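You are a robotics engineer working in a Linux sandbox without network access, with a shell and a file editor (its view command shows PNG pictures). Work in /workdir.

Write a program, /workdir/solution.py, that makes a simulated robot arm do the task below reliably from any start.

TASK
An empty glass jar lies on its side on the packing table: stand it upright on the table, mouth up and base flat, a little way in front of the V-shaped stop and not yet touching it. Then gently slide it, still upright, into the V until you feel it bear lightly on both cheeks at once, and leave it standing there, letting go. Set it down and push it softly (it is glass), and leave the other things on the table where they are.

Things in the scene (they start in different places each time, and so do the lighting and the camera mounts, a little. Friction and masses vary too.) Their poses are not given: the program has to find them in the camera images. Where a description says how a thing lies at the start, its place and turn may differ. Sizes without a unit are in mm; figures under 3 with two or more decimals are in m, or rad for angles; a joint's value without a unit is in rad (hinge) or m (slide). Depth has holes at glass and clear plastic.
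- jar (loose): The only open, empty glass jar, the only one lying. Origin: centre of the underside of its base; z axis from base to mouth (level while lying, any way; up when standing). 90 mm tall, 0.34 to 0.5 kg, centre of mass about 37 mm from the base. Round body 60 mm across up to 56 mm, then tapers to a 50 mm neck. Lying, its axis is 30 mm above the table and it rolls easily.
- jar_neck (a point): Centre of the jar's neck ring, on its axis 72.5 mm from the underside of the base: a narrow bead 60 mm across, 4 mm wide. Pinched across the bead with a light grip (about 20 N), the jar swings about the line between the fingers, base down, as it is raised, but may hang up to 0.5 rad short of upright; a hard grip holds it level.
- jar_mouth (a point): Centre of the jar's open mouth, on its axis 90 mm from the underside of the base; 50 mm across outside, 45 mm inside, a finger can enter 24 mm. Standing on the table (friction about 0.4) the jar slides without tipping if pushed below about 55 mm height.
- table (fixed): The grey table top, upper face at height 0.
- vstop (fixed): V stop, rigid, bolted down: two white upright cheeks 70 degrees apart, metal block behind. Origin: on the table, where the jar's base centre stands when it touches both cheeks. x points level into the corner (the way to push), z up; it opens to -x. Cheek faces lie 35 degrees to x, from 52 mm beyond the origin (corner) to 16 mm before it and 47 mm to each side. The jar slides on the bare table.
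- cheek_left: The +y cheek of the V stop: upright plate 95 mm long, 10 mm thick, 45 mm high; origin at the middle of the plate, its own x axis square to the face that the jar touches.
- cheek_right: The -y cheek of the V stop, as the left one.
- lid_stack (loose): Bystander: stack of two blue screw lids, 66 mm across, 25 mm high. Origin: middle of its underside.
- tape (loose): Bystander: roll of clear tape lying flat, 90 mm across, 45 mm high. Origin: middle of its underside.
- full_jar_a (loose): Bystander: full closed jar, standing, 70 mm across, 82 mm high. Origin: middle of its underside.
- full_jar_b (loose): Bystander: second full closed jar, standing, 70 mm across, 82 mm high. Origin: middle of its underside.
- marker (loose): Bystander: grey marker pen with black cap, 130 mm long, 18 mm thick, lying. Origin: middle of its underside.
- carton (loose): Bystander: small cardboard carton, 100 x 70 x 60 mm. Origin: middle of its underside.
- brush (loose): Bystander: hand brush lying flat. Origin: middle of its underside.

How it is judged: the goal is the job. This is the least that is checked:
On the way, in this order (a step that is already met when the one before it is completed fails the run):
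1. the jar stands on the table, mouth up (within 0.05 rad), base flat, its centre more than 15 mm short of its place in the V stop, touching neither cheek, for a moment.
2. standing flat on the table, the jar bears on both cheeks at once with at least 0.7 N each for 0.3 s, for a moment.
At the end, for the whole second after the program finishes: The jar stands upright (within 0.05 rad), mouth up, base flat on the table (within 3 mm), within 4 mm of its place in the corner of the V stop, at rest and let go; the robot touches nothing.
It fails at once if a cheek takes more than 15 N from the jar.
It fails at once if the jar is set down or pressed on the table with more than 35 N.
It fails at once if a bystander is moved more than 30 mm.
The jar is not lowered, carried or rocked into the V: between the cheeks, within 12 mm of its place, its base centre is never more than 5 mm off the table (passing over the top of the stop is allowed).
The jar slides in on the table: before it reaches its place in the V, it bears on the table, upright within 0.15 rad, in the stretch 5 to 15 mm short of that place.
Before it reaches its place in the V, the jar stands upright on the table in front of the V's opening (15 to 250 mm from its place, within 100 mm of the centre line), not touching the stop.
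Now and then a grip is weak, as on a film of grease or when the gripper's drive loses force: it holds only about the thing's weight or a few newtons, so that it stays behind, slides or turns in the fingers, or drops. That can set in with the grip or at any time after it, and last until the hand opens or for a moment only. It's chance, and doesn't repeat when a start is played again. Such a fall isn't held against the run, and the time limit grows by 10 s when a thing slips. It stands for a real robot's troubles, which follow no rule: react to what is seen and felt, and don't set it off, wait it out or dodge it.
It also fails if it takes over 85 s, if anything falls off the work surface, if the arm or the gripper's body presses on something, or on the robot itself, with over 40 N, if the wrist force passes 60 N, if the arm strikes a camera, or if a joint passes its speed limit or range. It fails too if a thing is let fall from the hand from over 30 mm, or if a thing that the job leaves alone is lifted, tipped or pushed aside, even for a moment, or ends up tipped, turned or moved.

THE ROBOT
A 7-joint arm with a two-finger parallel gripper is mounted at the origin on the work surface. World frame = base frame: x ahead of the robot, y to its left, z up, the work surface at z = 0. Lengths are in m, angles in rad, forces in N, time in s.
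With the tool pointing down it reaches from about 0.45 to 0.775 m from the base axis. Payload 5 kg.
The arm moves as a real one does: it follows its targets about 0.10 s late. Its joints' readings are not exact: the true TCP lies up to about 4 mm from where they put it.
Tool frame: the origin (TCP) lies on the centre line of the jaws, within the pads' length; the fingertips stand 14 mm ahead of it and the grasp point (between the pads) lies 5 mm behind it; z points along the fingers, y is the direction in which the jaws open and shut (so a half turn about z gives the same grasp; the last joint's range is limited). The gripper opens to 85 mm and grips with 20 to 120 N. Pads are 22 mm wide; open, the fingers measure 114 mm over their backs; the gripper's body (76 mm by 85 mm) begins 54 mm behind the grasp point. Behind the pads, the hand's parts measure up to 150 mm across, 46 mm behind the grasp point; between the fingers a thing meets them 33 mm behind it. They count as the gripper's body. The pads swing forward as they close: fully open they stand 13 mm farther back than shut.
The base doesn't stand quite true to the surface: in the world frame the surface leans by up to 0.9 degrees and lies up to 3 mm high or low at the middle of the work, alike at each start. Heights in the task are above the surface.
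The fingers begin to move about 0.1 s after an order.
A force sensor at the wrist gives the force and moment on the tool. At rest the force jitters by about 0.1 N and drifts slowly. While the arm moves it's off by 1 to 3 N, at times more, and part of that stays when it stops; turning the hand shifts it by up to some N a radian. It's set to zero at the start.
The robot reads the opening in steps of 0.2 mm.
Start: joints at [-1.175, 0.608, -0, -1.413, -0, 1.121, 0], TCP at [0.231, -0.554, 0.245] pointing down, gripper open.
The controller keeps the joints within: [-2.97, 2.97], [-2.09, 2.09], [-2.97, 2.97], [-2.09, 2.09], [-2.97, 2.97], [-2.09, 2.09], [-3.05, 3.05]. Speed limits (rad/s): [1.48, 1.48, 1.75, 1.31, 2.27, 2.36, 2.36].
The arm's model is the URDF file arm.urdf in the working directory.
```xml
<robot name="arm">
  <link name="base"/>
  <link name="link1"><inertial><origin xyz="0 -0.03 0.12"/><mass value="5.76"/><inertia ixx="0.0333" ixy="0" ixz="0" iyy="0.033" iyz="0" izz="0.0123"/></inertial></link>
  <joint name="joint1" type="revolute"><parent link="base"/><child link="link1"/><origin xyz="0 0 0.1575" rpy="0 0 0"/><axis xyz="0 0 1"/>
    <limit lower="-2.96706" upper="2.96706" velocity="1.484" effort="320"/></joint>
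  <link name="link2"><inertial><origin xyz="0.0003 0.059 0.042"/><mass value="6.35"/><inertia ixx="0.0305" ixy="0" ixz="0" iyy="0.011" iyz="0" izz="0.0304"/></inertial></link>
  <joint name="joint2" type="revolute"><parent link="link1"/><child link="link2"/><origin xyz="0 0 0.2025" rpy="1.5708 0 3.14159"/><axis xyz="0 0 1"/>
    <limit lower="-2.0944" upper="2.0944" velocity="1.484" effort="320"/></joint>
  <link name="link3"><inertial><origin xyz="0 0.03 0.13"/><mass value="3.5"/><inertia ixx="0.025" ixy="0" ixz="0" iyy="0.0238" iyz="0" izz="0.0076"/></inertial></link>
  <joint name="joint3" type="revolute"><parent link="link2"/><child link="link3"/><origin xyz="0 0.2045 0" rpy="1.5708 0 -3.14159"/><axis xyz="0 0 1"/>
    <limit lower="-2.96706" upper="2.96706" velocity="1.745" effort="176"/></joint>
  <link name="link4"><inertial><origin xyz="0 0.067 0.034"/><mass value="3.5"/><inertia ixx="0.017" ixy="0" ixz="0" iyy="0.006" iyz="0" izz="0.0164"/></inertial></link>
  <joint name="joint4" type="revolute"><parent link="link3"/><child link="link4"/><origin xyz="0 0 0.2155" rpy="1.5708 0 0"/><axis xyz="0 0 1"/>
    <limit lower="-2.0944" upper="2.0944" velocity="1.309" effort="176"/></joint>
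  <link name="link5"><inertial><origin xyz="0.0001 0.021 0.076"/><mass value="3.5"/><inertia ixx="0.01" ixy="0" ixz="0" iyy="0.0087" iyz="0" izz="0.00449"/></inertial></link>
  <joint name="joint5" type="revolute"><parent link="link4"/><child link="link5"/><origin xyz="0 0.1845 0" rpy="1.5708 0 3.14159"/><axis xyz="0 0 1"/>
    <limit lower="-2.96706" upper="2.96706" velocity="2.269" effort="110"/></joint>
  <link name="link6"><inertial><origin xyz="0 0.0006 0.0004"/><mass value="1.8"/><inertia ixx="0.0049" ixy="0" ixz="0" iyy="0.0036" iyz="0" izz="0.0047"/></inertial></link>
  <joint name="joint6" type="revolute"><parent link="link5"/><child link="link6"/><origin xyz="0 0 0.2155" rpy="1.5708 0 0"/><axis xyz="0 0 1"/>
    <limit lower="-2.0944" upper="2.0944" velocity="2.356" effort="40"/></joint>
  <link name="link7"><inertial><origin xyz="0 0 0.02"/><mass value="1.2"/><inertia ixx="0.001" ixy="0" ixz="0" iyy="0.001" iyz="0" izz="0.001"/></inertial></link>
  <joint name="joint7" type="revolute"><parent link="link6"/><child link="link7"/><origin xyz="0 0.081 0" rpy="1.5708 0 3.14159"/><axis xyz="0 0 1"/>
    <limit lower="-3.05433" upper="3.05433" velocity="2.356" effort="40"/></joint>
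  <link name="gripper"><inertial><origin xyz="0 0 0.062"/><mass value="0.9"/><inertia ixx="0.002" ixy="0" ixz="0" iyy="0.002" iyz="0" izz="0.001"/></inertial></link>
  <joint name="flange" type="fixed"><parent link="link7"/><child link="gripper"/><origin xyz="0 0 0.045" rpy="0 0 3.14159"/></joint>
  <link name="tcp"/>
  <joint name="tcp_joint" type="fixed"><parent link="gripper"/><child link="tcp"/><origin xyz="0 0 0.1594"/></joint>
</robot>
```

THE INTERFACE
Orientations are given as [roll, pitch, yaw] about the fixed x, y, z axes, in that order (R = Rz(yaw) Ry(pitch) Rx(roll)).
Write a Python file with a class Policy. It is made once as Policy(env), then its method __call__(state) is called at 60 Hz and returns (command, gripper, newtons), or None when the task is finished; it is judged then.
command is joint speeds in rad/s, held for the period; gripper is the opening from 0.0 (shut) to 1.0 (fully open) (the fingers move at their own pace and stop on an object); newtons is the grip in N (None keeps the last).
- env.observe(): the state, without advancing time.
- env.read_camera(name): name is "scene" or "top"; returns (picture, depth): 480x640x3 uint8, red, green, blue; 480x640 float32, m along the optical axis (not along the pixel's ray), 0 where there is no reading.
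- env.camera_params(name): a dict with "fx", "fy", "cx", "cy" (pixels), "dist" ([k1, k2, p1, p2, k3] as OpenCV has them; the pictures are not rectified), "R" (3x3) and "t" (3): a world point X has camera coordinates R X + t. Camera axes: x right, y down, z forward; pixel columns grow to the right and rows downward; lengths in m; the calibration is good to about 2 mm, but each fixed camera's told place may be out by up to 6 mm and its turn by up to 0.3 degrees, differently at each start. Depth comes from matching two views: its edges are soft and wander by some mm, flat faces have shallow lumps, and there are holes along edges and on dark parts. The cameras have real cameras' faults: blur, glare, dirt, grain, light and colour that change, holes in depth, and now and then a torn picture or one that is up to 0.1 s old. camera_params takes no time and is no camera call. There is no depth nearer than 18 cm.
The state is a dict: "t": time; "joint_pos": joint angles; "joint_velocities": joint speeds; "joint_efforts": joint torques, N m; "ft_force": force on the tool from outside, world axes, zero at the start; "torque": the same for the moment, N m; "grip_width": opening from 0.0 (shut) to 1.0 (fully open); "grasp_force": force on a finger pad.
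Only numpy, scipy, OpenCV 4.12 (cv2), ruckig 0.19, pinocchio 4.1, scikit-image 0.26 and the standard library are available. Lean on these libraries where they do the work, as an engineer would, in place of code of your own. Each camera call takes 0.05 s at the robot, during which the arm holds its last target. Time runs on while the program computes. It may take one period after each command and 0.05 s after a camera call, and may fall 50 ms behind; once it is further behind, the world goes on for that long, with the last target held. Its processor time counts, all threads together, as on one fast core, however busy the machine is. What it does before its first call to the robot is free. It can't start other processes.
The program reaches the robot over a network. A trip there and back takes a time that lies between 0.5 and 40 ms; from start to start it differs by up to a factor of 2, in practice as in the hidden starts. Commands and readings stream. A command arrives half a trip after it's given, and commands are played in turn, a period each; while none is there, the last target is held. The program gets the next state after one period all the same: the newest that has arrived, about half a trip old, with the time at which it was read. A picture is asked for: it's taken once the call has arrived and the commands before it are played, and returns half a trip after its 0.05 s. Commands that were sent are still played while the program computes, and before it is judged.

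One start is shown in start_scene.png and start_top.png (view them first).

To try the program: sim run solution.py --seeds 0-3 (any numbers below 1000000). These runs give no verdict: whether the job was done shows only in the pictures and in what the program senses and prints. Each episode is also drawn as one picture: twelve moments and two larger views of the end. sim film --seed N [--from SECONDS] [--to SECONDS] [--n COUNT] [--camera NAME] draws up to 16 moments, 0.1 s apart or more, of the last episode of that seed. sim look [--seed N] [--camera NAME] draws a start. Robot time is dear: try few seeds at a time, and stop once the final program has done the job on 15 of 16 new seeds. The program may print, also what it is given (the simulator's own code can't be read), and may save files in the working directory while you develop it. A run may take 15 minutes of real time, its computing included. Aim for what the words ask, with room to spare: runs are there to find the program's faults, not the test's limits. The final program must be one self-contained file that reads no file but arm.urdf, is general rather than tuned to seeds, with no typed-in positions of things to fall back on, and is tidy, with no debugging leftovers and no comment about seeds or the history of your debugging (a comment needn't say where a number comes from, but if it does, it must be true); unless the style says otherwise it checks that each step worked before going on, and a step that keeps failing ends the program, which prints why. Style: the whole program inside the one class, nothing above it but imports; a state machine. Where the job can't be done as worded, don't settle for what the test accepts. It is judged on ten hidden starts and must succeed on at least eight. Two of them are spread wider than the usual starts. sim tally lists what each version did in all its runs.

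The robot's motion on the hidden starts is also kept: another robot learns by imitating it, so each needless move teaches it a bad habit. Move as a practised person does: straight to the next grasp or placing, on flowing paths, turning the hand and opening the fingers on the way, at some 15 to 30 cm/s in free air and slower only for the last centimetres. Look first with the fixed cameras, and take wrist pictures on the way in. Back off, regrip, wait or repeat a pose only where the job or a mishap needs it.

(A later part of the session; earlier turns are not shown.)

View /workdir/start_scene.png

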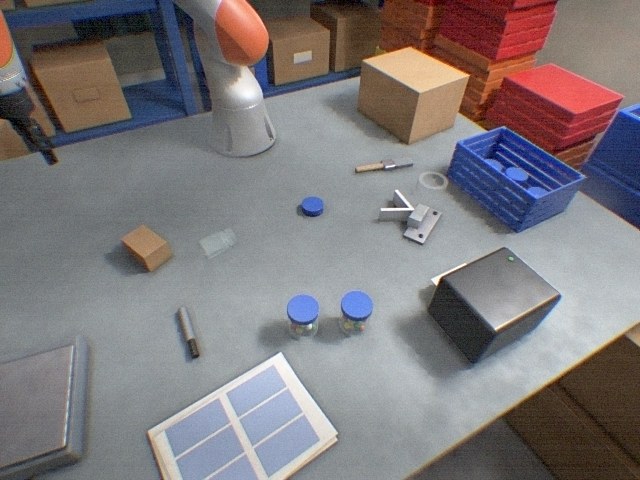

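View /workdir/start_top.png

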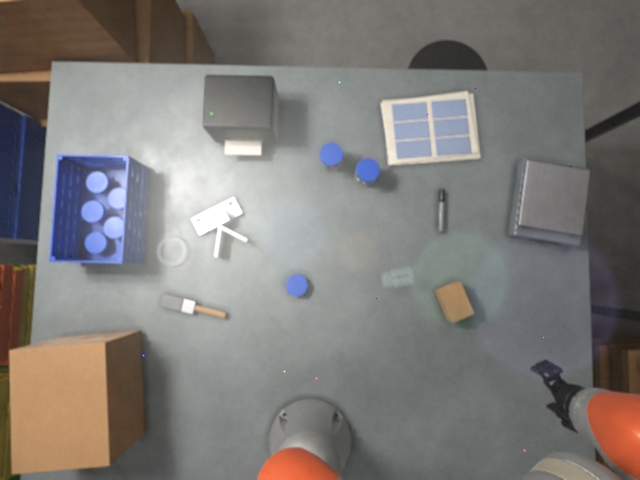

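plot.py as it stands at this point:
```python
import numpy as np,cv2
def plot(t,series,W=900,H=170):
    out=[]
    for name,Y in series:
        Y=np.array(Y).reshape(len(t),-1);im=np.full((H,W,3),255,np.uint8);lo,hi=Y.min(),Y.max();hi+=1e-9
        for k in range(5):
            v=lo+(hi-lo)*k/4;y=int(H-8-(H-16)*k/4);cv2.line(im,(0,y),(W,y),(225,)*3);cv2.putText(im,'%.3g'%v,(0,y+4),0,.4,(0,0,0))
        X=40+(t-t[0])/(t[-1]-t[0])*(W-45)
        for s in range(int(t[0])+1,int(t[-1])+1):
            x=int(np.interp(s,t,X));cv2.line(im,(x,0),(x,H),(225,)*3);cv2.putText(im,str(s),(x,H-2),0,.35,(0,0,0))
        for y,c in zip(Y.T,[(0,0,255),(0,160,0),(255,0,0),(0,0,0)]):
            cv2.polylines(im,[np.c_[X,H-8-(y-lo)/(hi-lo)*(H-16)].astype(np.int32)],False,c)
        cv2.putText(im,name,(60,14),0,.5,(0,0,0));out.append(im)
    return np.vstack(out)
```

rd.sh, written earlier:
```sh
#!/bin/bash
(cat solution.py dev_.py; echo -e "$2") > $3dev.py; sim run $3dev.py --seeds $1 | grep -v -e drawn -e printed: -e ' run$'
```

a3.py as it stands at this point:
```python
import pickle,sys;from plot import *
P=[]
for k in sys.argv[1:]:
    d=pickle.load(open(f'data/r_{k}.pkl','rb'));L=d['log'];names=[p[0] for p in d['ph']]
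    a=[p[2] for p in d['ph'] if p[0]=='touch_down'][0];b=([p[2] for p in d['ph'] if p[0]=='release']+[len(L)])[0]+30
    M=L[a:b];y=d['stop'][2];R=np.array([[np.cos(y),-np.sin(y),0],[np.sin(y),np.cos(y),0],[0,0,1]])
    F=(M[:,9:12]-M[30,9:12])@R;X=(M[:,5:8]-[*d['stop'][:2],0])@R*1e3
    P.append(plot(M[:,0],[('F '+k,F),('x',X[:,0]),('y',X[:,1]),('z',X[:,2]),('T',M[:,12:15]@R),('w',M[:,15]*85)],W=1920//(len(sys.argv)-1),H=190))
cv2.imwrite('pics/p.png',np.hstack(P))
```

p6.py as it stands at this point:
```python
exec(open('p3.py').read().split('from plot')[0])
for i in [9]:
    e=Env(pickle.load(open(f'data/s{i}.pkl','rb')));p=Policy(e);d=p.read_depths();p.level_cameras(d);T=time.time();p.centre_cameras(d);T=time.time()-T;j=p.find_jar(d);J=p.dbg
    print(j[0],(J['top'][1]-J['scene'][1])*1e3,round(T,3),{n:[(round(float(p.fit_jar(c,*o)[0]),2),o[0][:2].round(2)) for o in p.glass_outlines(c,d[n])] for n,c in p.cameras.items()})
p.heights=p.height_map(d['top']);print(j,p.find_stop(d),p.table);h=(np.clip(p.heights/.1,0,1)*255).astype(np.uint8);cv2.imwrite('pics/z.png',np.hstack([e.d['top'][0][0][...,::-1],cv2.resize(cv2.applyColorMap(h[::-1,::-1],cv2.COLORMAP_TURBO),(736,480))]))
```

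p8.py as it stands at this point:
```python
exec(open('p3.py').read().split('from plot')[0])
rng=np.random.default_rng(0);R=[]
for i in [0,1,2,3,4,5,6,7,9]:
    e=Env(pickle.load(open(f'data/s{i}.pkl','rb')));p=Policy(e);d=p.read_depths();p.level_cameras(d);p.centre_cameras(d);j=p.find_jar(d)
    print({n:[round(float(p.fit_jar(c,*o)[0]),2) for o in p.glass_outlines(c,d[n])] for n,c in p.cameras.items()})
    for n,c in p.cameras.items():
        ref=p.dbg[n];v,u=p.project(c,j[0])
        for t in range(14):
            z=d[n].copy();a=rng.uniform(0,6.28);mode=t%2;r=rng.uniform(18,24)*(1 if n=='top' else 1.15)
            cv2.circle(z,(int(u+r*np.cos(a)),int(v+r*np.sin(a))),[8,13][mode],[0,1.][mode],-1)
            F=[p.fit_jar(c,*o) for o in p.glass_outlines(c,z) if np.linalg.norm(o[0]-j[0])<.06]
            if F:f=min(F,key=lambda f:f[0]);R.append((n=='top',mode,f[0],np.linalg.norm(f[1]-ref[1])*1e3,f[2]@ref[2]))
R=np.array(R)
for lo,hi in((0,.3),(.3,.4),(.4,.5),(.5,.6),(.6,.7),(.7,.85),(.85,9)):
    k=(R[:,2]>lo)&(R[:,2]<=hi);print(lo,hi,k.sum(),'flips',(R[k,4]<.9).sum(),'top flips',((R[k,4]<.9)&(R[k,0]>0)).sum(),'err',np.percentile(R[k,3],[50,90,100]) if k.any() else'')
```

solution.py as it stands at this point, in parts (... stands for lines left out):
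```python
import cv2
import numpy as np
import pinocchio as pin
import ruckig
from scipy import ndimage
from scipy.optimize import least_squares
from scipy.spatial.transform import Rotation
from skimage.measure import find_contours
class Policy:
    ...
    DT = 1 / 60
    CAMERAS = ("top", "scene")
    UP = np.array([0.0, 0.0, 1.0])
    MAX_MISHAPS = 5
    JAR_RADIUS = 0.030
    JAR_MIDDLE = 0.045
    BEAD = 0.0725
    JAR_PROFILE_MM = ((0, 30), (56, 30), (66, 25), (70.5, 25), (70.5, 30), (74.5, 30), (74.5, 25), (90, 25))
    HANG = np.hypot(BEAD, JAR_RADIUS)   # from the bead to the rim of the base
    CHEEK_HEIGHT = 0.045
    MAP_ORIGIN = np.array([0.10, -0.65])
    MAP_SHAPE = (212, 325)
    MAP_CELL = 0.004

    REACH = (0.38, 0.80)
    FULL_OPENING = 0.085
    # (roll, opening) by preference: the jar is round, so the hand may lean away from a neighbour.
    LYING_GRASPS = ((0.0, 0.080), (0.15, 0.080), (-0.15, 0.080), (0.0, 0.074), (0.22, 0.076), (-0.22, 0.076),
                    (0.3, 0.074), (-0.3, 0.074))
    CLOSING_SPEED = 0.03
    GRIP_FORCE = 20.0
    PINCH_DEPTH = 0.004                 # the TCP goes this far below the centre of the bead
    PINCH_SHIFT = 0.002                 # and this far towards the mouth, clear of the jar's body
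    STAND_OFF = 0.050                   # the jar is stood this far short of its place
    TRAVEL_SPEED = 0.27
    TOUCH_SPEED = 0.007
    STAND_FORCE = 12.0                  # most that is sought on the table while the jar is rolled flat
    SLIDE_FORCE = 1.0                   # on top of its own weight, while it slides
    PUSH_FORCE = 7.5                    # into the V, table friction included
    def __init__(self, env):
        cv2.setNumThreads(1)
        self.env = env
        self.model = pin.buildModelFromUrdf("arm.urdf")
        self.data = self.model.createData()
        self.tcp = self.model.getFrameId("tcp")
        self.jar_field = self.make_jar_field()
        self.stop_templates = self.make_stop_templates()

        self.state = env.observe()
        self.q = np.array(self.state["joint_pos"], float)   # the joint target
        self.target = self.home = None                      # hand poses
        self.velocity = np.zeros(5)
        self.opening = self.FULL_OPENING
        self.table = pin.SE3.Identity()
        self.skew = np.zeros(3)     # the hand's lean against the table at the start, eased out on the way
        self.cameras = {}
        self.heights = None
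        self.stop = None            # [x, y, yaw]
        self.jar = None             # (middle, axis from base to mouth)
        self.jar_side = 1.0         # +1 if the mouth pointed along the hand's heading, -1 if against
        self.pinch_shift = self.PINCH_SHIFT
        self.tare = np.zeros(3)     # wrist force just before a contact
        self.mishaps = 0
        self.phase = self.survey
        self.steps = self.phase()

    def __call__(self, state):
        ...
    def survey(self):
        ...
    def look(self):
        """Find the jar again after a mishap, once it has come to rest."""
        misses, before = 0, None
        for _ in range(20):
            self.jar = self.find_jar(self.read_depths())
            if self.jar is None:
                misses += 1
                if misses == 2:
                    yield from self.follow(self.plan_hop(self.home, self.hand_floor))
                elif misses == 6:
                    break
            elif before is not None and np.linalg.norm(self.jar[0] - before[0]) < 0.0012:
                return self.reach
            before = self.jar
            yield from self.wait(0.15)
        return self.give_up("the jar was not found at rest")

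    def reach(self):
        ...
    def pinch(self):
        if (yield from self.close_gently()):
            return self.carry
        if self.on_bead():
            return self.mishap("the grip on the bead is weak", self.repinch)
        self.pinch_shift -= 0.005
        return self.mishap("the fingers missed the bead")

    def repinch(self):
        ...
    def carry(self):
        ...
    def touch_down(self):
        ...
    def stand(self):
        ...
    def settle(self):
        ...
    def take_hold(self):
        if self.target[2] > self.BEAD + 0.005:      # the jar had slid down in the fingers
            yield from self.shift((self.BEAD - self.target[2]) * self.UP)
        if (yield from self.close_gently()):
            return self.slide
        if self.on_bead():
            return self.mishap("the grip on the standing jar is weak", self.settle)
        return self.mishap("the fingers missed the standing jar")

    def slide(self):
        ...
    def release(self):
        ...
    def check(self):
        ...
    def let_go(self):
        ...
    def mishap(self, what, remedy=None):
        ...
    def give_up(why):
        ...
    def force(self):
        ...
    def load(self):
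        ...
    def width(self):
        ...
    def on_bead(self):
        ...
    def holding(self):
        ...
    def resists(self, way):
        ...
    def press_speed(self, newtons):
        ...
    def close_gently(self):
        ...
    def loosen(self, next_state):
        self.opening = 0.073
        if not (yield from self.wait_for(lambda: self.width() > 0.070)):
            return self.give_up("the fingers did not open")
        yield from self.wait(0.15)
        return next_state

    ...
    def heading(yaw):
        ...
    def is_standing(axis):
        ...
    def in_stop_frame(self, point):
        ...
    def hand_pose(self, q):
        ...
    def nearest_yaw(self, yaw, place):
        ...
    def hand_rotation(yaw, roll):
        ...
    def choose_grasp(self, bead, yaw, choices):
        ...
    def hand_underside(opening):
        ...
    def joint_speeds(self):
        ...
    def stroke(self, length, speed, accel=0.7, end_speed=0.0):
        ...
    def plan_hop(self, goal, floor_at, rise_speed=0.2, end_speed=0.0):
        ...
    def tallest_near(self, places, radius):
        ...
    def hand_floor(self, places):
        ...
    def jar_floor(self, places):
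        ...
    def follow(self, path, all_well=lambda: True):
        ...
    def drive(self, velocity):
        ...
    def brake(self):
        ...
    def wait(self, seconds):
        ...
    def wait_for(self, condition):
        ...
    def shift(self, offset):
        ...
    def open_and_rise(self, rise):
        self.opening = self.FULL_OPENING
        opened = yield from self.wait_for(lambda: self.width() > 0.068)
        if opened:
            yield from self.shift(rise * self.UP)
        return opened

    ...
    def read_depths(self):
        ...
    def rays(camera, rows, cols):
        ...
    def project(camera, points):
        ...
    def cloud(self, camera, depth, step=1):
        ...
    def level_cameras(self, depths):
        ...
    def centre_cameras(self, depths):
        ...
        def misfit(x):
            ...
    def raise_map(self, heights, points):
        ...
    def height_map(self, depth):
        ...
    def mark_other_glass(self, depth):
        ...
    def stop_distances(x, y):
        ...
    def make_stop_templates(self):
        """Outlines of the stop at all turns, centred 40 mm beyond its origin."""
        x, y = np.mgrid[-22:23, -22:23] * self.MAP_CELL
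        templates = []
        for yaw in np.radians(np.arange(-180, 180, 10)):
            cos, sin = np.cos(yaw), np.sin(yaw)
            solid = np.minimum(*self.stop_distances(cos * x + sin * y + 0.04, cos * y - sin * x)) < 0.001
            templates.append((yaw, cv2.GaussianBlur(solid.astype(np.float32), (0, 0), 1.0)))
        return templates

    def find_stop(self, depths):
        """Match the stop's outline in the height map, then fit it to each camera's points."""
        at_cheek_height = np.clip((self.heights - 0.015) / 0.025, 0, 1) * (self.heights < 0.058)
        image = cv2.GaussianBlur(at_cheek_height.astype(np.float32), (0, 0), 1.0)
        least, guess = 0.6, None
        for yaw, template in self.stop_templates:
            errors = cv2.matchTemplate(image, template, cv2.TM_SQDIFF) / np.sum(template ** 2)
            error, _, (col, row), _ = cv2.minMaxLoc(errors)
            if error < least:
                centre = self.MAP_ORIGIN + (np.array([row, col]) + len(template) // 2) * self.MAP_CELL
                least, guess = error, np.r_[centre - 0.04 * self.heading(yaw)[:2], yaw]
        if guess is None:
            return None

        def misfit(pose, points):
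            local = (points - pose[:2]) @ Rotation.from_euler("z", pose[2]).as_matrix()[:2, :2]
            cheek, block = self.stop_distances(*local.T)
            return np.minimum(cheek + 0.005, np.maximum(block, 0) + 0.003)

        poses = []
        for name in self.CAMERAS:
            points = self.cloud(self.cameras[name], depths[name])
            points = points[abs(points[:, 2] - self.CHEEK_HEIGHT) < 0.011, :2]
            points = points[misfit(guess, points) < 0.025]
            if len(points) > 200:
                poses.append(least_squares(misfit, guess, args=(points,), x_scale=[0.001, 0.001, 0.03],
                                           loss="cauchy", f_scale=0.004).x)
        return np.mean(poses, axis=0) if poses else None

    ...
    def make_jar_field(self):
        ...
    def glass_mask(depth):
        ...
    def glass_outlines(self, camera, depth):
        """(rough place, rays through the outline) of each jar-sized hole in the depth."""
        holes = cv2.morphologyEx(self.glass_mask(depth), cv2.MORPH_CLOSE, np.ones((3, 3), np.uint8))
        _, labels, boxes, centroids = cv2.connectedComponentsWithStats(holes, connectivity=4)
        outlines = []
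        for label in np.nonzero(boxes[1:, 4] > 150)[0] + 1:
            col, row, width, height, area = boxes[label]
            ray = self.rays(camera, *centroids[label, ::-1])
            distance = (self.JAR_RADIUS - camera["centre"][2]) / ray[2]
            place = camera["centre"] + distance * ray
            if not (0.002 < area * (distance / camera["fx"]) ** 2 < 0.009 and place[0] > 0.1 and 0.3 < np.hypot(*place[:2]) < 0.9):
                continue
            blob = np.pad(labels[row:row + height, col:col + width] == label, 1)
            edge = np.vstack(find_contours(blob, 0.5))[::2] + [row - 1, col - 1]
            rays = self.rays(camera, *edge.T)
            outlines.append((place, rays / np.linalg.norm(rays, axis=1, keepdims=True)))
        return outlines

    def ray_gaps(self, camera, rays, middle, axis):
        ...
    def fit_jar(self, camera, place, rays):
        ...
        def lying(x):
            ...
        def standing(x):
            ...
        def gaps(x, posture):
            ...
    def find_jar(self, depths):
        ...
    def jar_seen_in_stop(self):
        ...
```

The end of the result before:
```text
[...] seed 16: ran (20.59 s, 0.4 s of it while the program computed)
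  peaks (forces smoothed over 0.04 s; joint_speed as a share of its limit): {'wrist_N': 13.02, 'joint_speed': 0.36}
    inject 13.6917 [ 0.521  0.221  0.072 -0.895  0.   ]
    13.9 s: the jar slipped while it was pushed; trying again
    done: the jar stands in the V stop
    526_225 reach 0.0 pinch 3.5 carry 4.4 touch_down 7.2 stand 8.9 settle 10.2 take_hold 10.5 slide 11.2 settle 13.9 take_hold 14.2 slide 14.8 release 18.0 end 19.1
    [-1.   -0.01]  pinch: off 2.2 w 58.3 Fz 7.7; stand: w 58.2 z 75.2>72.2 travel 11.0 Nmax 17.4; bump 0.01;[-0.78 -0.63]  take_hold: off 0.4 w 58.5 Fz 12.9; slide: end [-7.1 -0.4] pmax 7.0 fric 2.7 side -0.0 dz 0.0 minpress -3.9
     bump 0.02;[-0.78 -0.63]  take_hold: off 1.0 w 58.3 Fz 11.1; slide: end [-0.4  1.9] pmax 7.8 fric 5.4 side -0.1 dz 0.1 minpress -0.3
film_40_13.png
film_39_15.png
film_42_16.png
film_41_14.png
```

```bash
cd /workdir; cat > p9.py <<'E'
exec(open('p3.py').read().split('from plot')[0])
p=Policy(Env(pickle.load(open('data/s0.pkl','rb'))));rows=[]
for k in ('604_251','592_232','676_114','571_190'):
    D=pickle.load(open(f'data/r_{k}.pkl','rb'));p.cameras=D['cams'];r=[]
    for i,(tag,d) in enumerate(D['pics']):
        if tag!='look':continue
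        print(k,i,{n:[(round(float(f[0]),2),(f[1]*1e3).round(1)) for o in p.glass_outlines(c,d[n]) for f in [p.fit_jar(c,*o)] if f[0]<1.15] for n,c in p.cameras.items()})
        if k=='604_251' and i in(2,5):
          for n,c in p.cameras.items():
            v,u=map(int,p.project(c,np.r_[D['stop'][:2],.045]));s=np.s_[v-35:v+35,u-35:u+35]
            r+=[cv2.resize(x[s].astype(np.uint8)*255,None,fx=4,fy=4,interpolation=0) for x in(d[n]==0,p.glass_mask(d[n]))]
    if r:cv2.imwrite('pics/z.png',np.vstack([np.hstack(r[:4]),np.hstack(r[4:])]));print(D['stop'])
E
python3 p9.py
```

View /workdir/pics/z.png

```text
604_251 0 {'top': [(0.22, array([ 573.1, -230.5,   30. ]))], 'scene': [(0.32, array([ 574.7, -231.6,   30. ]))]}
604_251 2 {'top': [], 'scene': []}
604_251 3 {'top': [], 'scene': []}
604_251 4 {'top': [], 'scene': []}
604_251 5 {'top': [], 'scene': []}
604_251 6 {'top': [], 'scene': []}
604_251 7 {'top': [], 'scene': []}
[ 0.6046  0.2513 -0.657 ]
592_232 0 {'top': [(0.25, array([ 473.3, -289.4,   30. ]))], 'scene': [(0.25, array([ 471.7, -291.7,   30. ]))]}
592_232 1 {'top': [], 'scene': [(0.32, array([593.8, 116.7,  30. ]))]}
592_232 2 {'top': [], 'scene': [(0.29, array([592.9, 117.1,  30. ]))]}
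676_114 0 {'top': [(0.22, array([ 561.8, -163.2,   30. ]))], 'scene': [(0.28, array([ 564.2, -164.4,   30. ]))]}
676_114 1 {'top': [], 'scene': [(0.28, array([ 542.5, -138.8,   30. ]))]}
676_114 2 {'top': [], 'scene': [(0.3, array([ 542.3, -138.3,   30. ]))]}
571_190 0 {'top': [(0.25, array([ 528.9, -296.5,   30. ]))], 'scene': [(0.27, array([ 529.1, -295.8,   30. ]))]}
571_190 1 {'top': [], 'scene': [(0.26, array([574.8,  30.6,  30. ]))]}
571_190 2 {'top': [], 'scene': [(0.28, array([574.5,  30.2,  30. ]))]}
```

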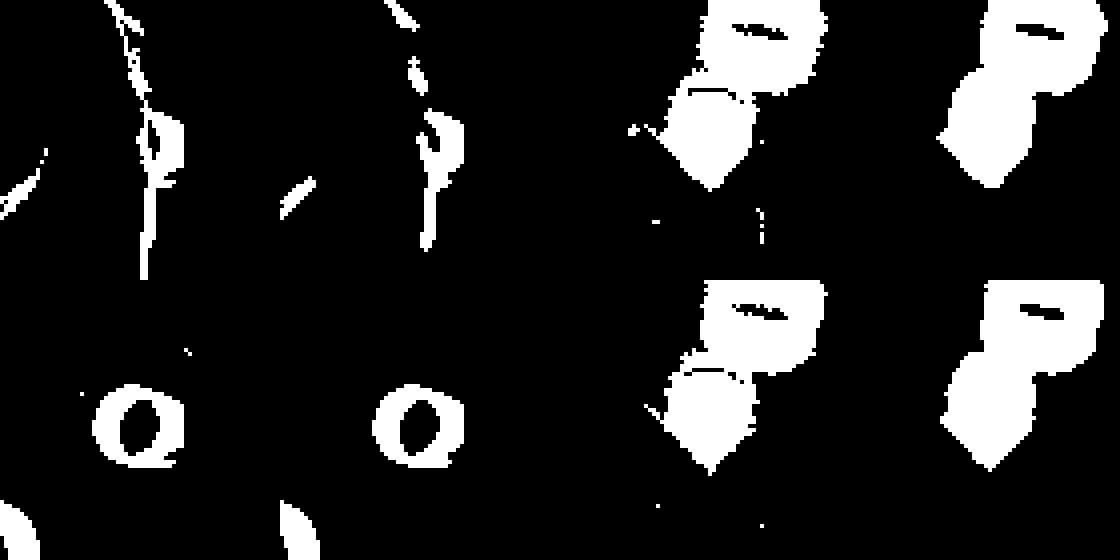

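```bash
cd /workdir; python3 - <<'E'
exec(open('ed.py').read())
sub("        _, labels, boxes, centroids","            rays = self.rays(camera, *edge.T)",'''        _, labels, boxes, centroids = cv2.connectedComponentsWithStats(holes, connectivity=4)
        outlines = []
        for label in np.nonzero(boxes[1:, 4] > 120)[0] + 1:
            col, row, width, height, _ = boxes[label]
            ray = self.rays(camera, *centroids[label, ::-1])
            distance = (self.JAR_RADIUS - camera["centre"][2]) / ray[2]
            place = camera["centre"] + distance * ray
            if place[0] < 0.1 or not 0.3 < np.hypot(*place[:2]) < 0.9:
                continue
            # A standing jar shows its base through its mouth, as an island in the hole.
            blob = ndimage.binary_fill_holes(np.pad(labels[row:row + height, col:col + width] == label, 1))
            if not 0.002 < blob.sum() * (distance / camera["fx"]) ** 2 < 0.009:
                continue
            edge = np.vstack(find_contours(blob, 0.5))[::2] + [row - 1, col - 1]
''')
rep("before[0]) < 0.0012","before[0]) < 0.002")
rep("self.opening = 0.073\n        if not (yield from self.wait_for(lambda: self.width() > 0.070))","self.opening = 0.078\n        if not (yield from self.wait_for(lambda: self.width() > 0.074))")
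rep("LYING_GRASPS = ((0.0, 0.080)","LYING_GRASPS = ((0.0, 0.083)")
save()
E
python3 p9.py | head -8; sed -i 's/;j=p.find_jar(d)/;j=p.find_jar(d);continue_=1/' p8.py; python3 - <<'E'
exec(open('p3.py').read().split('from plot')[0])
for i in [0,1,2,3,4,5,6,7,9]:
    e=Env(pickle.load(open(f'data/s{i}.pkl','rb')));p=Policy(e);d=p.read_depths();p.level_cameras(d);p.centre_cameras(d)
    print({n:[round(float(p.fit_jar(c,*o)[0]),2) for o in p.glass_outlines(c,d[n])] for n,c in p.cameras.items()})
E
cat >> dev_.py <<'E'
    def regrip_check(self):
        if hasattr(self,'rc'): return (yield from super().release())
        self.rc=1
        return (yield from self.loosen(self.take_hold))
E
./rd.sh 13 "Policy.jar_seen_in_stop=Policy.fake" a > o1 & ./rd.sh 11 "Policy.release=Policy.regrip_check" b > o2 & ./rd.sh 6 "Policy.release=Policy.regrip_check" c > o3; wait; cat o1 o2 o3
```

```text
604_251 0 {'top': [(0.22, array([ 573.1, -230.5,   30. ]))], 'scene': [(0.32, array([ 574.7, -231.6,   30. ]))]}
604_251 2 {'top': [], 'scene': []}
604_251 3 {'top': [], 'scene': []}
604_251 4 {'top': [(0.48, array([602.1, 253.8,  45. ]))], 'scene': []}
604_251 5 {'top': [(0.48, array([602.1, 253.8,  45. ]))], 'scene': []}
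604_251 6 {'top': [(0.48, array([602.1, 253.8,  45. ]))], 'scene': []}
604_251 7 {'top': [(0.48, array([602.1, 253.8,  45. ]))], 'scene': []}
[ 0.6046  0.2513 -0.657 ]
{'top': [1.55, 0.28], 'scene': [1.52, 0.24, 1.67, 1.23]}
{'top': [1.57, 0.27, 1.74], 'scene': [1.42, 0.36, 1.26, 1.68]}
{'top': [1.57, 0.24], 'scene': [1.57, 0.26, 1.43, 1.64]}
{'top': [0.27, 1.62, 1.52], 'scene': [1.49, 0.28, 1.19, 1.18]}
{'top': [1.57, 0.25], 'scene': [1.58, 0.23, 1.63, 1.27]}
{'top': [1.58, 0.27, 2.1, 1.85], 'scene': [1.45, 0.24, 1.17, 1.19]}
{'top': [0.22, 1.61], 'scene': [1.5, 0.22, 1.21, 1.59]}
{'top': [0.26, 1.6], 'scene': [1.52, 0.19, 1.22, 1.63]}
{'top': [0.14, 1.54], 'scene': [1.47, 0.48, 1.18, 1.15]}
seed 13: ran (35.28 s, 0.45 s of it while the program computed)
  peaks (forces smoothed over 0.04 s; joint_speed as a share of its limit): {'wrist_N': 13.35, 'joint_speed': 0.32}
    18.4 s: the jar is not seen standing in the stop; trying again
    done: the jar stands in the V stop
    604_251 reach 0.0 pinch 3.4 carry 4.4 touch_down 8.0 stand 9.6 settle 11.2 take_hold 11.6 slide 12.4 release 17.0 check 18.1 let_go 18.4 look 19.4 reach 25.4 take_hold 30.5 slide 31.4 release 32.6 end 33.8
    [-1.    0.01]  pinch: off 2.6 w 58.3 Fz 6.7; stand: w 58.2 z 75.8>71.7 travel 16.5 Nmax 18.2; bump 0.01;[-0.79  0.61]  take_hold: off 0.8 w 58.3 Fz 11.0; slide: end [-0.3  1.4] pmax 8.2 fric 1.5 side 0.1 dz -0.0 minpress -0.1
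    [ 0.79 -0.61]  take_hold: off 2.3 w 58.3 Fz 10.5; slide: end [-0.3  0.4] pmax 8.2 fric 7.6 side 0.1 dz 0.1 minpress 0.8
seed 11: ran (22.37 s, 0.22 s of it while the program computed)
  peaks (forces smoothed over 0.04 s; joint_speed as a share of its limit): {'wrist_N': 14.94, 'joint_speed': 0.57}
    done: the jar stands in the V stop
    676_114 reach 0.0 pinch 3.6 carry 4.6 touch_down 7.2 stand 8.6 settle 11.3 take_hold 11.7 slide 12.5 regrip_check 17.7 take_hold 18.0 slide 18.9 regrip_check 19.8 end 20.9
    [-0.64 -0.77]  pinch: off 5.9 w 58.5 Fz 8.5; stand: w 58.2 z 77.3>70.9 travel 29.7 Nmax 12.2; bump 0.01;[ 0.97 -0.23]  take_hold: off 0.2 w 58.3 Fz 9.3; slide: end [-2.2 -3.9] pmax 7.9 fric 2.3 side 0.1 dz 0.3 minpress 0.4
    [-0.97  0.23]  take_hold: off 1.2 w 58.5 Fz 13.5; slide: end [-2.3 -3.9] pmax 10.6 fric 7.3 side 0.0 dz 0.0 minpress 1.2
seed 6: ran (21.57 s, 0.23 s of it while the program computed)
  peaks (forces smoothed over 0.04 s; joint_speed as a share of its limit): {'wrist_N': 16.98, 'joint_speed': 0.34}
    done: the jar stands in the V stop
    519_223 reach 0.0 pinch 3.3 carry 4.3 touch_down 7.4 stand 8.8 settle 11.1 take_hold 11.5 slide 12.3 regrip_check 16.8 take_hold 17.2 slide 18.0 regrip_check 18.9 end 20.1
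    [-0.9  -0.44]  pinch: off 5.9 w 58.3 Fz 7.6; stand: w 58.2 z 77.3>72.1 travel 26.0 Nmax 14.1; bump 0.01;[0.97 0.23]  take_hold: off 2.7 w 58.3 Fz 13.5; slide: end [-0.1  1.1] pmax 8.3 fric 2.1 side -0.1 dz 0.1 minpress 0.2
    [-0.97 -0.23]  take_hold: off 1.5 w 58.5 Fz 15.5; slide: end [-0.2  1.1] pmax 11.3 fric 7.4 side -0.0 dz 0.0 minpress 0.8
```

```bash
cd /workdir; python3 - <<'E'
exec(open('ed.py').read())
rep("""        if (yield from self.close_gently()):
            return self.slide""","""        if self.in_stop_frame(self.target)[0] > -0.012:     # the rear finger must not clamp the jar against the cheeks
            yield from self.shift(-0.004 * self.heading(self.stop[2]))
        if (yield from self.close_gently()):
            return self.slide""")
rep("""        self.opening = self.FULL_OPENING
        opened""","""        self.opening = self.FULL_OPENING
        opened""")
save()
E
sed -n 1,420p solution.py; awk 'length>120{print FILENAME": "FNR}' solution.py; grep -n dbg solution.py
```

```text
import cv2
import numpy as np
import pinocchio as pin
import ruckig
from scipy import ndimage
from scipy.optimize import least_squares
from scipy.spatial.transform import Rotation
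from skimage.measure import find_contours


class Policy:
    """Stands a lying glass jar up and slides it into a V stop.

    The jar is pinched lightly across its neck bead, so that it swings base down as it is
    raised. It is set down in front of the stop, rolled flat onto its base by feel, left to settle,
    and then slid in, held by the bead, until the wrist feels both cheeks.

    survey -> reach -> pinch -> carry -> touch_down -> stand -> settle -> take_hold -> slide
    -> release -> check. A step that goes wrong is taken up again on the spot if the jar is
    still between the fingers; otherwise it leads through let_go and look back to reach.

    Each state is a generator that yields once per control period and returns the next state.
    Places are in the table frame (z is the height above the surface). The hand points down;
    its pose is [x, y, z, yaw, roll], with the jaws square to the heading yaw and the roll about it.
    """

    DT = 1 / 60
    CAMERAS = ("top", "scene")
    UP = np.array([0.0, 0.0, 1.0])
    MAX_MISHAPS = 5

    JAR_RADIUS = 0.030
    JAR_MIDDLE = 0.045
    BEAD = 0.0725
    JAR_PROFILE_MM = ((0, 30), (56, 30), (66, 25), (70.5, 25), (70.5, 30), (74.5, 30), (74.5, 25), (90, 25))
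    HANG = np.hypot(BEAD, JAR_RADIUS)   # from the bead to the rim of the base
    CHEEK_HEIGHT = 0.045

    MAP_ORIGIN = np.array([0.10, -0.65])
    MAP_SHAPE = (212, 325)
    MAP_CELL = 0.004

    REACH = (0.38, 0.80)
    FULL_OPENING = 0.085
    # (roll, opening) by preference: the jar is round, so the hand may lean away from a neighbour.
    LYING_GRASPS = ((0.0, 0.083), (0.15, 0.080), (-0.15, 0.080), (0.0, 0.074), (0.22, 0.076), (-0.22, 0.076),
                    (0.3, 0.074), (-0.3, 0.074))
    CLOSING_SPEED = 0.03
    GRIP_FORCE = 20.0
    PINCH_DEPTH = 0.004                 # the TCP goes this far below the centre of the bead
    PINCH_SHIFT = 0.002                 # and this far towards the mouth, clear of the jar's body
    STAND_OFF = 0.050                   # the jar is stood this far short of its place
    TRAVEL_SPEED = 0.27
    TOUCH_SPEED = 0.007
    STAND_FORCE = 12.0                  # most that is sought on the table while the jar is rolled flat
    SLIDE_FORCE = 1.0                   # on top of its own weight, while it slides
    PUSH_FORCE = 7.5                    # into the V, table friction included

    def __init__(self, env):
        cv2.setNumThreads(1)
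        self.env = env
        self.model = pin.buildModelFromUrdf("arm.urdf")
        self.data = self.model.createData()
        self.tcp = self.model.getFrameId("tcp")
        self.jar_field = self.make_jar_field()
        self.stop_templates = self.make_stop_templates()

        self.state = env.observe()
        self.q = np.array(self.state["joint_pos"], float)   # the joint target
        self.target = self.home = None                      # hand poses
        self.velocity = np.zeros(5)
        self.opening = self.FULL_OPENING
        self.table = pin.SE3.Identity()
        self.skew = np.zeros(3)     # the hand's lean against the table at the start, eased out on the way
        self.cameras = {}
        self.heights = None
        self.stop = None            # [x, y, yaw]
        self.jar = None             # (middle, axis from base to mouth)
        self.jar_side = 1.0         # +1 if the mouth pointed along the hand's heading, -1 if against
        self.pinch_shift = self.PINCH_SHIFT
        self.tare = np.zeros(3)     # wrist force just before a contact
        self.mishaps = 0
        self.phase = self.survey
        self.steps = self.phase()

    def __call__(self, state):
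        self.state = state
        while self.phase is not None:
            try:
                next(self.steps)
                return self.joint_speeds(), self.opening / self.FULL_OPENING, self.GRIP_FORCE
            except StopIteration as finished:
                self.phase = finished.value
                if self.phase is not None:
                    self.steps = self.phase()
        return None

    # ------------------------------------------------------------------ states

    def survey(self):
        """Measure the table, the stop and the heights of things, then find the jar."""
        for _ in range(4):
            depths = self.read_depths()
            self.level_cameras(depths)
            self.centre_cameras(depths)
            self.target = self.hand_pose(self.q)
            self.home = self.target.copy()
            self.skew = np.cross(self.table.rotation[:, 2], -self.data.oMf[self.tcp].rotation[:, 2])
            self.heights = self.height_map(depths["top"])
            self.stop = self.find_stop(depths)
            self.jar = self.find_jar(depths)
            if self.stop is not None and self.jar is not None:
                self.mark_other_glass(depths["top"])
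                return self.reach
            yield
        return self.give_up("the V stop was not found" if self.stop is None else "the jar was not found")

    def look(self):
        """Find the jar again after a mishap, once it has come to rest."""
        misses, before = 0, None
        for _ in range(20):
            self.jar = self.find_jar(self.read_depths())
            if self.jar is None:
                misses += 1
                if misses == 2:
                    yield from self.follow(self.plan_hop(self.home, self.hand_floor))
                elif misses == 6:
                    break
            elif before is not None and np.linalg.norm(self.jar[0] - before[0]) < 0.002:
                return self.reach
            before = self.jar
            yield from self.wait(0.15)
        return self.give_up("the jar was not found at rest")

    def reach(self):
        middle, axis = self.jar
        bead = middle + (self.BEAD - self.JAR_MIDDLE) * axis
        if not self.REACH[0] < np.hypot(*bead[:2]) < self.REACH[1]:
            return self.give_up("the jar is out of reach")
        if self.is_standing(axis):
            yaw = self.nearest_yaw(self.stop[2] + np.pi / 2, bead)
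            grasp = self.choose_grasp(bead, yaw, [(0.0, 0.080), (0.0, 0.074)])
        else:
            yaw = self.nearest_yaw(np.arctan2(axis[1], axis[0]), bead)
            self.jar_side = np.sign(axis @ self.heading(yaw))
            grasp = self.choose_grasp(bead + self.pinch_shift * axis, yaw, self.LYING_GRASPS)
        if grasp is None:
            return self.give_up("there is no room for the hand beside the jar")
        goal, self.opening = grasp
        tare = self.force()
        if not (yield from self.follow(self.plan_hop(goal, self.hand_floor),
                                       lambda: np.linalg.norm(self.force() - tare) < 12)):
            return self.mishap("the hand met something on its way to the jar")
        along, across = self.in_stop_frame(middle)
        if self.is_standing(axis) and -0.09 < along < 0.02 and abs(across) < 0.012 + 0.4 * max(-along, 0):
            return self.take_hold
        return self.pinch

    def pinch(self):
        if (yield from self.close_gently()):
            return self.carry
        if self.on_bead():
            return self.mishap("the grip on the bead is weak", self.repinch)
        self.pinch_shift -= 0.005
        return self.mishap("the fingers missed the bead")

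    def repinch(self):
        return (yield from self.loosen(self.pinch))

    def carry(self):
        """Raise the neck, so that the jar swings base down, and take it to the front of the stop."""
        on_bead = self.on_bead()
        sag = 0.0 if on_bead else 0.02      # a jar that slipped and was caught by its neck hangs lower
        place = np.r_[self.stop[:2], self.HANG + 0.013 + sag] - self.STAND_OFF * self.heading(self.stop[2])
        yaw = self.nearest_yaw(self.stop[2] + np.pi / 2, place)
        if not self.is_standing(self.jar[1]):
            place += 0.016 * self.jar_side * self.heading(yaw)      # the base trails the neck
        path = self.plan_hop(np.r_[place, yaw, 0], lambda places: self.jar_floor(places) + sag,
                             rise_speed=0.12, end_speed=2 * self.TOUCH_SPEED)
        self.tare = self.force()
        grip_kept = self.on_bead if on_bead else self.holding
        if (yield from self.follow(path, lambda: grip_kept() and np.linalg.norm(self.load()) < 25)):
            return self.touch_down

        slipped = not grip_kept()
        yield from self.brake()
        if not slipped:
            return self.give_up("the jar caught on something while it was carried")
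        yield from self.wait(0.2)
        if not self.holding():
            return self.mishap("the jar slipped out of the fingers")
        if self.target[2] < 0.055:      # low enough to let go
            self.pinch_shift -= 0.003
            return self.mishap("the bead slipped off the pads")
        return self.mishap("the jar slipped in the fingers", self.carry)

    def touch_down(self):
        """Lower the jar until the table takes its weight, slowest where that is expected."""
        forces = []
        while self.holding() and self.target[2] > self.JAR_RADIUS - 0.008:
            forces.append(self.force())
            if len(forces) > 5:
                self.tare = np.median(forces[-30:-2], axis=0)
                if self.load()[2] > (1.8 if len(forces) > 15 else 3.0):
                    if self.target[2] > self.BEAD - 0.010:
                        return self.stand
                    self.pinch_shift += 0.005 if self.on_bead() else -0.005     # the pads held the body, or the neck
                    return self.mishap("the jar did not swing base down")
            speed = self.TOUCH_SPEED * np.interp(self.target[2] - self.HANG, [0.002, 0.005], [1, 2])
            yield from self.drive(-speed * self.UP)
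        return self.mishap("the jar slipped before it met the table")

    def stand(self):
        """Roll the jar flat about the rim of its base.

        The hand sinks, and moves towards the base as fast as the table pushes back, which keeps it
        on the arc about the rim. The tilted jar helps that move; once its base lands, it resists.
        """
        for _ in range(10):
            yield from self.drive(self.press_speed(self.STAND_FORCE) * self.UP)
        way = -self.jar_side * self.heading(self.target[3])
        if self.resists(way):       # the jar swung past upright
            way = -way
        start, speed = self.target.copy(), 0.0
        for tick in range(int(5 / self.DT)):
            if not self.holding() or self.target[2] < start[2] - 0.009:
                break
            if (tick > 12 and self.resists(way)) or np.linalg.norm(self.target[:2] - start[:2]) > 0.042:
                return self.settle
            speed += 0.4 * (np.clip(0.0018 * self.load()[2], 0.0, 0.02) - speed)
            yield from self.drive(speed * way + 1.7 * self.press_speed(self.STAND_FORCE) * self.UP)
        return self.mishap("the jar did not come flat onto its base")

    def settle(self):
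        """Loosen the fingers, so that the jar stands by itself and is flat for certain."""
        return (yield from self.loosen(self.take_hold))

    def take_hold(self):
        if self.target[2] > self.BEAD + 0.005:      # the jar had slid down in the fingers
            yield from self.shift((self.BEAD - self.target[2]) * self.UP)
        if self.in_stop_frame(self.target)[0] > -0.012:     # the rear finger must not clamp the jar against the cheeks
            yield from self.shift(-0.004 * self.heading(self.stop[2]))
        if (yield from self.close_gently()):
            return self.slide
        if self.on_bead():
            return self.mishap("the grip on the standing jar is weak", self.settle)
        return self.mishap("the fingers missed the standing jar")

    def slide(self):
        """Push the jar along the table into the V, giving way sideways to whichever cheek it meets."""
        ahead, left = self.heading(self.stop[2]), self.heading(self.stop[2] + np.pi / 2)
        height, haste, seated = self.target[2], 0.0, []
        for _ in range(int(12 / self.DT)):
            along, across = self.in_stop_frame(self.target)
            push, side, press = -self.load() @ ahead, self.load() @ left, self.load()[2]
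            if not self.on_bead() or abs(self.target[2] - height) > 0.004:
                return self.mishap("the jar slipped while it was pushed", self.settle if self.holding() else None)
            if along > 0.015 or abs(across) > 0.06 or push > 2 * self.PUSH_FORCE:
                return self.mishap("the jar did not meet the stop as expected")

            # One cheek alone would push the hand sideways, and the hand would still be moving.
            bearing = push > self.PUSH_FORCE - 1.5 and abs(side) < 1.0 and press > -1.5 and along > -0.012
            seated = seated + [self.target[:2]] if bearing else []
            if len(seated) > 36 and np.linalg.norm(seated[-1] - seated[-36]) < 0.0005:
                return self.release

            room = max(-along - 0.012, 0.0)
            haste = min(haste + 2.5 * self.DT, np.clip((self.PUSH_FORCE - push) / 2.5, 0, 1))
            rush = haste * min(3 * room, 0.04)
            forward = 0.001 * (self.PUSH_FORCE - push) + rush
            steer = np.clip(-across / room, -0.7, 0.7) if room > 0.002 else 0.0
            sideways = 0.0013 * side + haste * steer * forward
            yield from self.drive(forward * ahead + sideways * left + self.press_speed(self.SLIDE_FORCE) * self.UP)
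        return self.mishap("the jar did not come to bear on both cheeks")

    def release(self):
        if not (yield from self.open_and_rise(0.08)):
            return self.give_up("the fingers did not open")
        return self.check

    def check(self):
        for _ in range(3):
            if self.jar_seen_in_stop():
                print("done: the jar stands in the V stop")
                return None
            yield from self.wait(0.1)
        return self.mishap("the jar is not seen standing in the stop")

    def let_go(self):
        yield from self.brake()
        if not (yield from self.open_and_rise(max(0.22 - self.target[2], 0.0))):
            return self.give_up("the fingers did not open")
        return self.look

    def mishap(self, what, remedy=None):
        self.mishaps += 1
        if self.mishaps > self.MAX_MISHAPS:
            return self.give_up(what + ", and too many tries have failed")
        print(f"{self.state['t']:.1f} s: {what}; trying again")
        return remedy or self.let_go

    @staticmethod
    def give_up(why):
        print("giving up:", why)

    # ------------------------------------------------------------------ feel

    def force(self):
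        return self.table.rotation.T @ self.state["ft_force"]

    def load(self):
        """Force of the table and the stop on the held jar."""
        return self.force() - self.tare

    def width(self):
        return self.FULL_OPENING * self.state["grip_width"]

    def on_bead(self):
        return 0.053 < self.width() < 0.064

    def holding(self):
        """Whether the jar is between the fingers, by its bead or by its neck."""
        return self.width() > 0.045

    def resists(self, way):
        """Whether the table resists a move more than the drag of the pinch and a slight tilt explain."""
        load = self.load()
        return -load @ way > 0.15 * load[2] + 0.9

    def press_speed(self, newtons):
        """Upward speed that brings the load on the table to the given force."""
        return 0.00025 * (self.load()[2] - newtons)

    def close_gently(self):
        """Close on the bead, slowly enough not to knock the jar askew; True if the grip is firm."""
        forces, firm = [], 0
        while self.opening > 2 * self.JAR_RADIUS - 0.002:
            self.opening -= self.CLOSING_SPEED * self.DT
            forces.append(self.force())
            yield
        self.tare = np.median(forces[2:13], axis=0)     # before a finger can have touched
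        self.opening = 0.0
        for _ in range(30):
            firm = firm + 1 if self.on_bead() and self.state["grasp_force"] > 0.5 * self.GRIP_FORCE else 0
            if firm >= 4:
                return True
            yield
        return False

    def loosen(self, next_state):
        self.opening = 0.078
        if not (yield from self.wait_for(lambda: self.width() > 0.074)):
            return self.give_up("the fingers did not open")
        yield from self.wait(0.15)
        return next_state

    # ------------------------------------------------------------------ motion

    @staticmethod
    def heading(yaw):
        return np.array([np.cos(yaw), np.sin(yaw), 0.0])

    @staticmethod
    def is_standing(axis):
        return axis[2] > 0.5

    def in_stop_frame(self, point):
        return Rotation.from_euler("z", self.stop[2]).as_matrix()[:2, :2].T @ (point[:2] - self.stop[:2])

    def hand_pose(self, q):
        pin.framesForwardKinematics(self.model, self.data, q)
        pose = self.table.actInv(self.data.oMf[self.tcp])
        return np.r_[pose.translation, np.arctan2(pose.rotation[1, 0], pose.rotation[0, 0]), 0.0]

    def nearest_yaw(self, yaw, place):
        """Of the yaws that give the same grasp at a place, the one with the least turning."""
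        swing = np.arctan2(place[1], place[0]) - np.arctan2(self.target[1], self.target[0])
        turns = (yaw - self.target[3]) % np.pi + np.pi * np.arange(-2, 2)
        turns = turns[abs(self.q[6] + swing - turns) < 2.9]
        return self.target[3] + turns[np.argmin(abs(turns - swing / 2))]

    @staticmethod
    def hand_rotation(yaw, roll):
        return pin.rpy.rpyToMatrix(np.pi + roll, 0, yaw)

    def choose_grasp(self, bead, yaw, choices):
        """(pose, opening) of the first (roll, opening) with ample room, else of the roomiest, else None."""
        cells = np.argwhere(self.heights > 0.012)
        things = np.c_[self.MAP_ORIGIN + cells * self.MAP_CELL, self.heights[tuple(cells.T)]]
        things = things[np.linalg.norm(things[:, :2] - bead[:2], axis=1) < 0.12]
        least, best = 0.002, None
        for roll, opening in choices:
            rotation = self.hand_rotation(yaw, roll)
            place = bead + self.PINCH_DEPTH * rotation[:, 2]
            gaps = (place + self.hand_underside(opening) @ rotation.T)[:, None] - things
            gaps[..., 2] = np.maximum(gaps[..., 2], 0)
            room = np.linalg.norm(gaps, axis=-1).min(initial=1.0)
            if room > least:
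                least, best = room, (np.r_[place, yaw, roll], opening)
            if room > 0.008:
                break
        return best

    @staticmethod
    def hand_underside(opening):
        """Points on the fingertips, the knuckles and the gripper's body, in the tool frame."""
        pad = opening / 2
        edges = [(0.011, pad + 0.005, 0.009), (0.011, pad + 0.0145, 0.009), (0.016, pad + 0.022, -0.034),
                 (0.016, pad + 0.0325, -0.034), (0.038, 0.0425, -0.059), (0.038, 0.015, -0.059)]
        return np.array([(share * x, side * y, z) for x, y, z in edges
                         for share in np.linspace(-1, 1, 5) for side in (-1, 1)])

    def joint_speeds(self):
        """Inverse kinematics for the hand's target, with the elbow kept up (joint 3 still)."""
        goal = self.table * pin.SE3(self.hand_rotation(*self.target[3:]), self.target[:3])
        goal.rotation = pin.exp3(self.skew) @ goal.rotation
        self.skew = 0.96 * self.skew
        weights = np.array([1, 1, 1, 0.1, 0.1, 0.1])
        limit = self.model.upperPositionLimit - 0.03
        q = self.q.copy()
```

```bash
cd /workdir; python3 - <<'E'
exec(open('ed.py').read())
rep("        return self.width() > 0.045\n",'        return self.width() > 0.045 and self.state["grasp_force"] > 0.2\n')
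rep("        return 0.053 < self.width() < 0.064","        return self.holding() and 0.053 < self.width() < 0.064")
rep("self.settle if self.holding() else None","self.settle if self.width() > 0.053 else None")
sub('        """Outlines of the stop','    def find_stop','''        """Kernels for the stop at all turns, centred 40 mm beyond its origin: for it, against its surround."""
        x, y = np.mgrid[-22:23, -22:23] * self.MAP_CELL
        templates = []
        for yaw in np.radians(np.arange(-180, 180, 10)):
            cos, sin = np.cos(yaw), np.sin(yaw)
            distance = np.minimum(*self.stop_distances(cos * x + sin * y + 0.04, cos * y - sin * x))
            solid, surround = distance < 0.001, (distance > 0.006) & (distance < 0.02)
            templates.append((yaw, (solid / solid.sum() - 1.5 * surround / surround.sum()).astype(np.float32)))
        return templates

''')
sub("        least, guess = 0.6, None","        if guess is None",'''        best, guess = 0.55, None
        for yaw, template in self.stop_templates:
            _, score, _, (col, row) = cv2.minMaxLoc(cv2.matchTemplate(image, template, cv2.TM_CCORR))
            if score > best:
                centre = self.MAP_ORIGIN + (np.array([row, col]) + len(template) // 2) * self.MAP_CELL
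                best, guess = score, np.r_[centre - 0.04 * self.heading(yaw)[:2], yaw]
''')
rep("""        at_cheek_height = np.clip((self.heights - 0.015) / 0.025, 0, 1) * (self.heights < 0.058)
        image = cv2.GaussianBlur(at_cheek_height.astype(np.float32), (0, 0), 1.0)
""","""        image = (np.clip((self.heights - 0.015) / 0.025, 0, 1) * (self.heights < 0.058)).astype(np.float32)
""")
rep("for it, against its surround","+ on it, - around it")
rep("""raised. It is set down in front of the stop, rolled flat onto its base by feel, left to settle,
    and then slid in,""","""raised. It is set down in front of the stop, rolled flat onto its base by feel, left to
    settle, and then slid in,""")
rep('stands by itself and is flat for certain."""','stands by itself: the pinch may hold it a little askew."""')
save()
E
cat > p10.py <<'E'
exec(open('p3.py').read().split('from plot')[0])
for i in [0,1,2,3,4,5,6,7,9]:
    e=Env(pickle.load(open(f'data/s{i}.pkl','rb')));p=Policy(e);p(e.observe());d=p.read_depths();H=p.height_map(d['top'])
    im=(np.clip((H-.015)/.025,0,1)*(H<.058)).astype(np.float32);S=np.max([cv2.matchTemplate(im,t,cv2.TM_CCORR) for _,t in p.stop_templates],0)
    r,c=np.unravel_index(S.argmax(),S.shape);b=S.max();S[max(r-15,0):r+15,max(c-15,0):c+15]=0;print(p.stop,b,S.max())
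rng=np.random.default_rng(1);W=[]
q0=e.observe()['joint_pos']
for n in range(150):
    p.q=q0.copy();p.target=p.home.copy();p.heights*=0;p.skew*=0
    r,a,y=rng.uniform(.43,.75),rng.uniform(-.9,.1),rng.uniform(-3.14,3.14);p.jar=(np.array([r*np.cos(a),r*np.sin(a),.03]),p.heading(y))
    r,a=rng.uniform(.47,.8),rng.uniform(-.1,.8);p.stop=np.array([r*np.cos(a),r*np.sin(a),a+rng.uniform(-1.5,1.5)])
    st=dict(e.observe());p.phase=p.reach;p.steps=p.phase();V=[];E=[]
    while p.phase not in(p.touch_down,None):
        if p.opening==0: st.update(grip_width=.69,grasp_force=20)
        V.append(abs(p(st)[0]/p.model.velocityLimit).max());E.append(np.linalg.norm((p.hand_pose(p.q)-p.target)[:3]))
    W.append((max(V),max(E),abs(p.q[6]),len(V)/60))
print(np.percentile(W,[50,95,100],axis=0))
E
python3 p10.py; awk 'length>120{print FILENAME": "FNR}' solution.py
```

```text
[ 0.5574  0.2716 -0.0801] 0.8402591 0.4643849
[0.4945 0.2172 0.1754] 0.8710983 0.46320027
[ 0.6536  0.1787 -0.0411] 0.8630886 0.47565734
[ 0.6217  0.1145 -0.0596] 0.8123014 0.45901698
[ 0.6691  0.0496 -0.112 ] 0.8192529 0.46157783
[ 0.5967  0.1321 -0.8617] 0.84292805 0.4638629
[0.5192 0.2235 0.2359] 0.8348167 0.45944792
[0.608  0.209  0.5607] 0.82863086 0.47451234
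[0.6644 0.1681 0.5901] 0.7750298 0.46043497
[[0.4752 0.     0.7635 6.6083]
 [0.6469 0.     2.6798 7.7108]
 [0.8    0.0039 2.8928 8.3   ]]
```

```bash
cd /workdir; sed -i 's/best, guess = 0.55, None/best, guess = 0.6, None/' solution.py; sim run solution.py --seeds 100-107
```

```text
seed 100: ran (18.91 s, 0.25 s of it while the program computed)
  peaks (forces smoothed over 0.04 s; joint_speed as a share of its limit): {'wrist_N': 12.11, 'joint_speed': 0.45}
  printed:
    done: the jar stands in the V stop
seed 101: ran (20.22 s, 0.3 s of it while the program computed)
  peaks (forces smoothed over 0.04 s; joint_speed as a share of its limit): {'wrist_N': 12.51, 'joint_speed': 0.3}
  printed:
    done: the jar stands in the V stop
seed 102: ran (20.8 s, 0.29 s of it while the program computed)
  peaks (forces smoothed over 0.04 s; joint_speed as a share of its limit): {'wrist_N': 11.21, 'joint_speed': 0.56}
  printed:
    done: the jar stands in the V stop
seed 103: ran (19.69 s, 0.46 s of it while the program computed)
  peaks (forces smoothed over 0.04 s; joint_speed as a share of its limit): {'wrist_N': 50.6, 'joint_speed': 0.52}
  printed:
    12.9 s: the fingers missed the standing jar; trying again
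    giving up: the jar caught on something while it was carried
seed 104: stopped at 17.53 s: the force at the wrist passed 60 N (17.53 s, 0.79 s of it while the program computed)
  peaks (forces smoothed over 0.04 s; joint_speed as a share of its limit): {'wrist_N': 77.54, 'joint_speed': 0.32}
  printed:
    13.2 s: the fingers missed the standing jar; trying again
    17.5 s: the hand met something on its way to the jar; trying again
seed 105: ran (19.52 s, 0.37 s of it while the program computed)
  peaks (forces smoothed over 0.04 s; joint_speed as a share of its limit): {'wrist_N': 9.93, 'joint_speed': 0.31}
  printed:
    done: the jar stands in the V stop
seed 106: ran (20.17 s, 0.23 s of it while the program computed)
  peaks (forces smoothed over 0.04 s; joint_speed as a share of its limit): {'wrist_N': 12.35, 'joint_speed': 0.29}
  printed:
    done: the jar stands in the V stop
seed 107: ran (19.56 s, 0.28 s of it while the program computed)
  peaks (forces smoothed over 0.04 s; joint_speed as a share of its limit): {'wrist_N': 9.21, 'joint_speed': 0.57}
  printed:
    done: the jar stands in the V stop
seed 100 drawn, picture: /workdir/pics/film_53_100.png
seed 101 drawn, picture: /workdir/pics/film_53_101.png
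seed 102 drawn, picture: /workdir/pics/film_53_102.png
seed 103 drawn, picture: /workdir/pics/film_53_103.png
seed 104 drawn, picture: /workdir/pics/film_53_104.png
seed 105 drawn, picture: /workdir/pics/film_53_105.png
seed 106 drawn, picture: /workdir/pics/film_53_106.png
seed 107 drawn, picture: /workdir/pics/film_53_107.png
8 run
```

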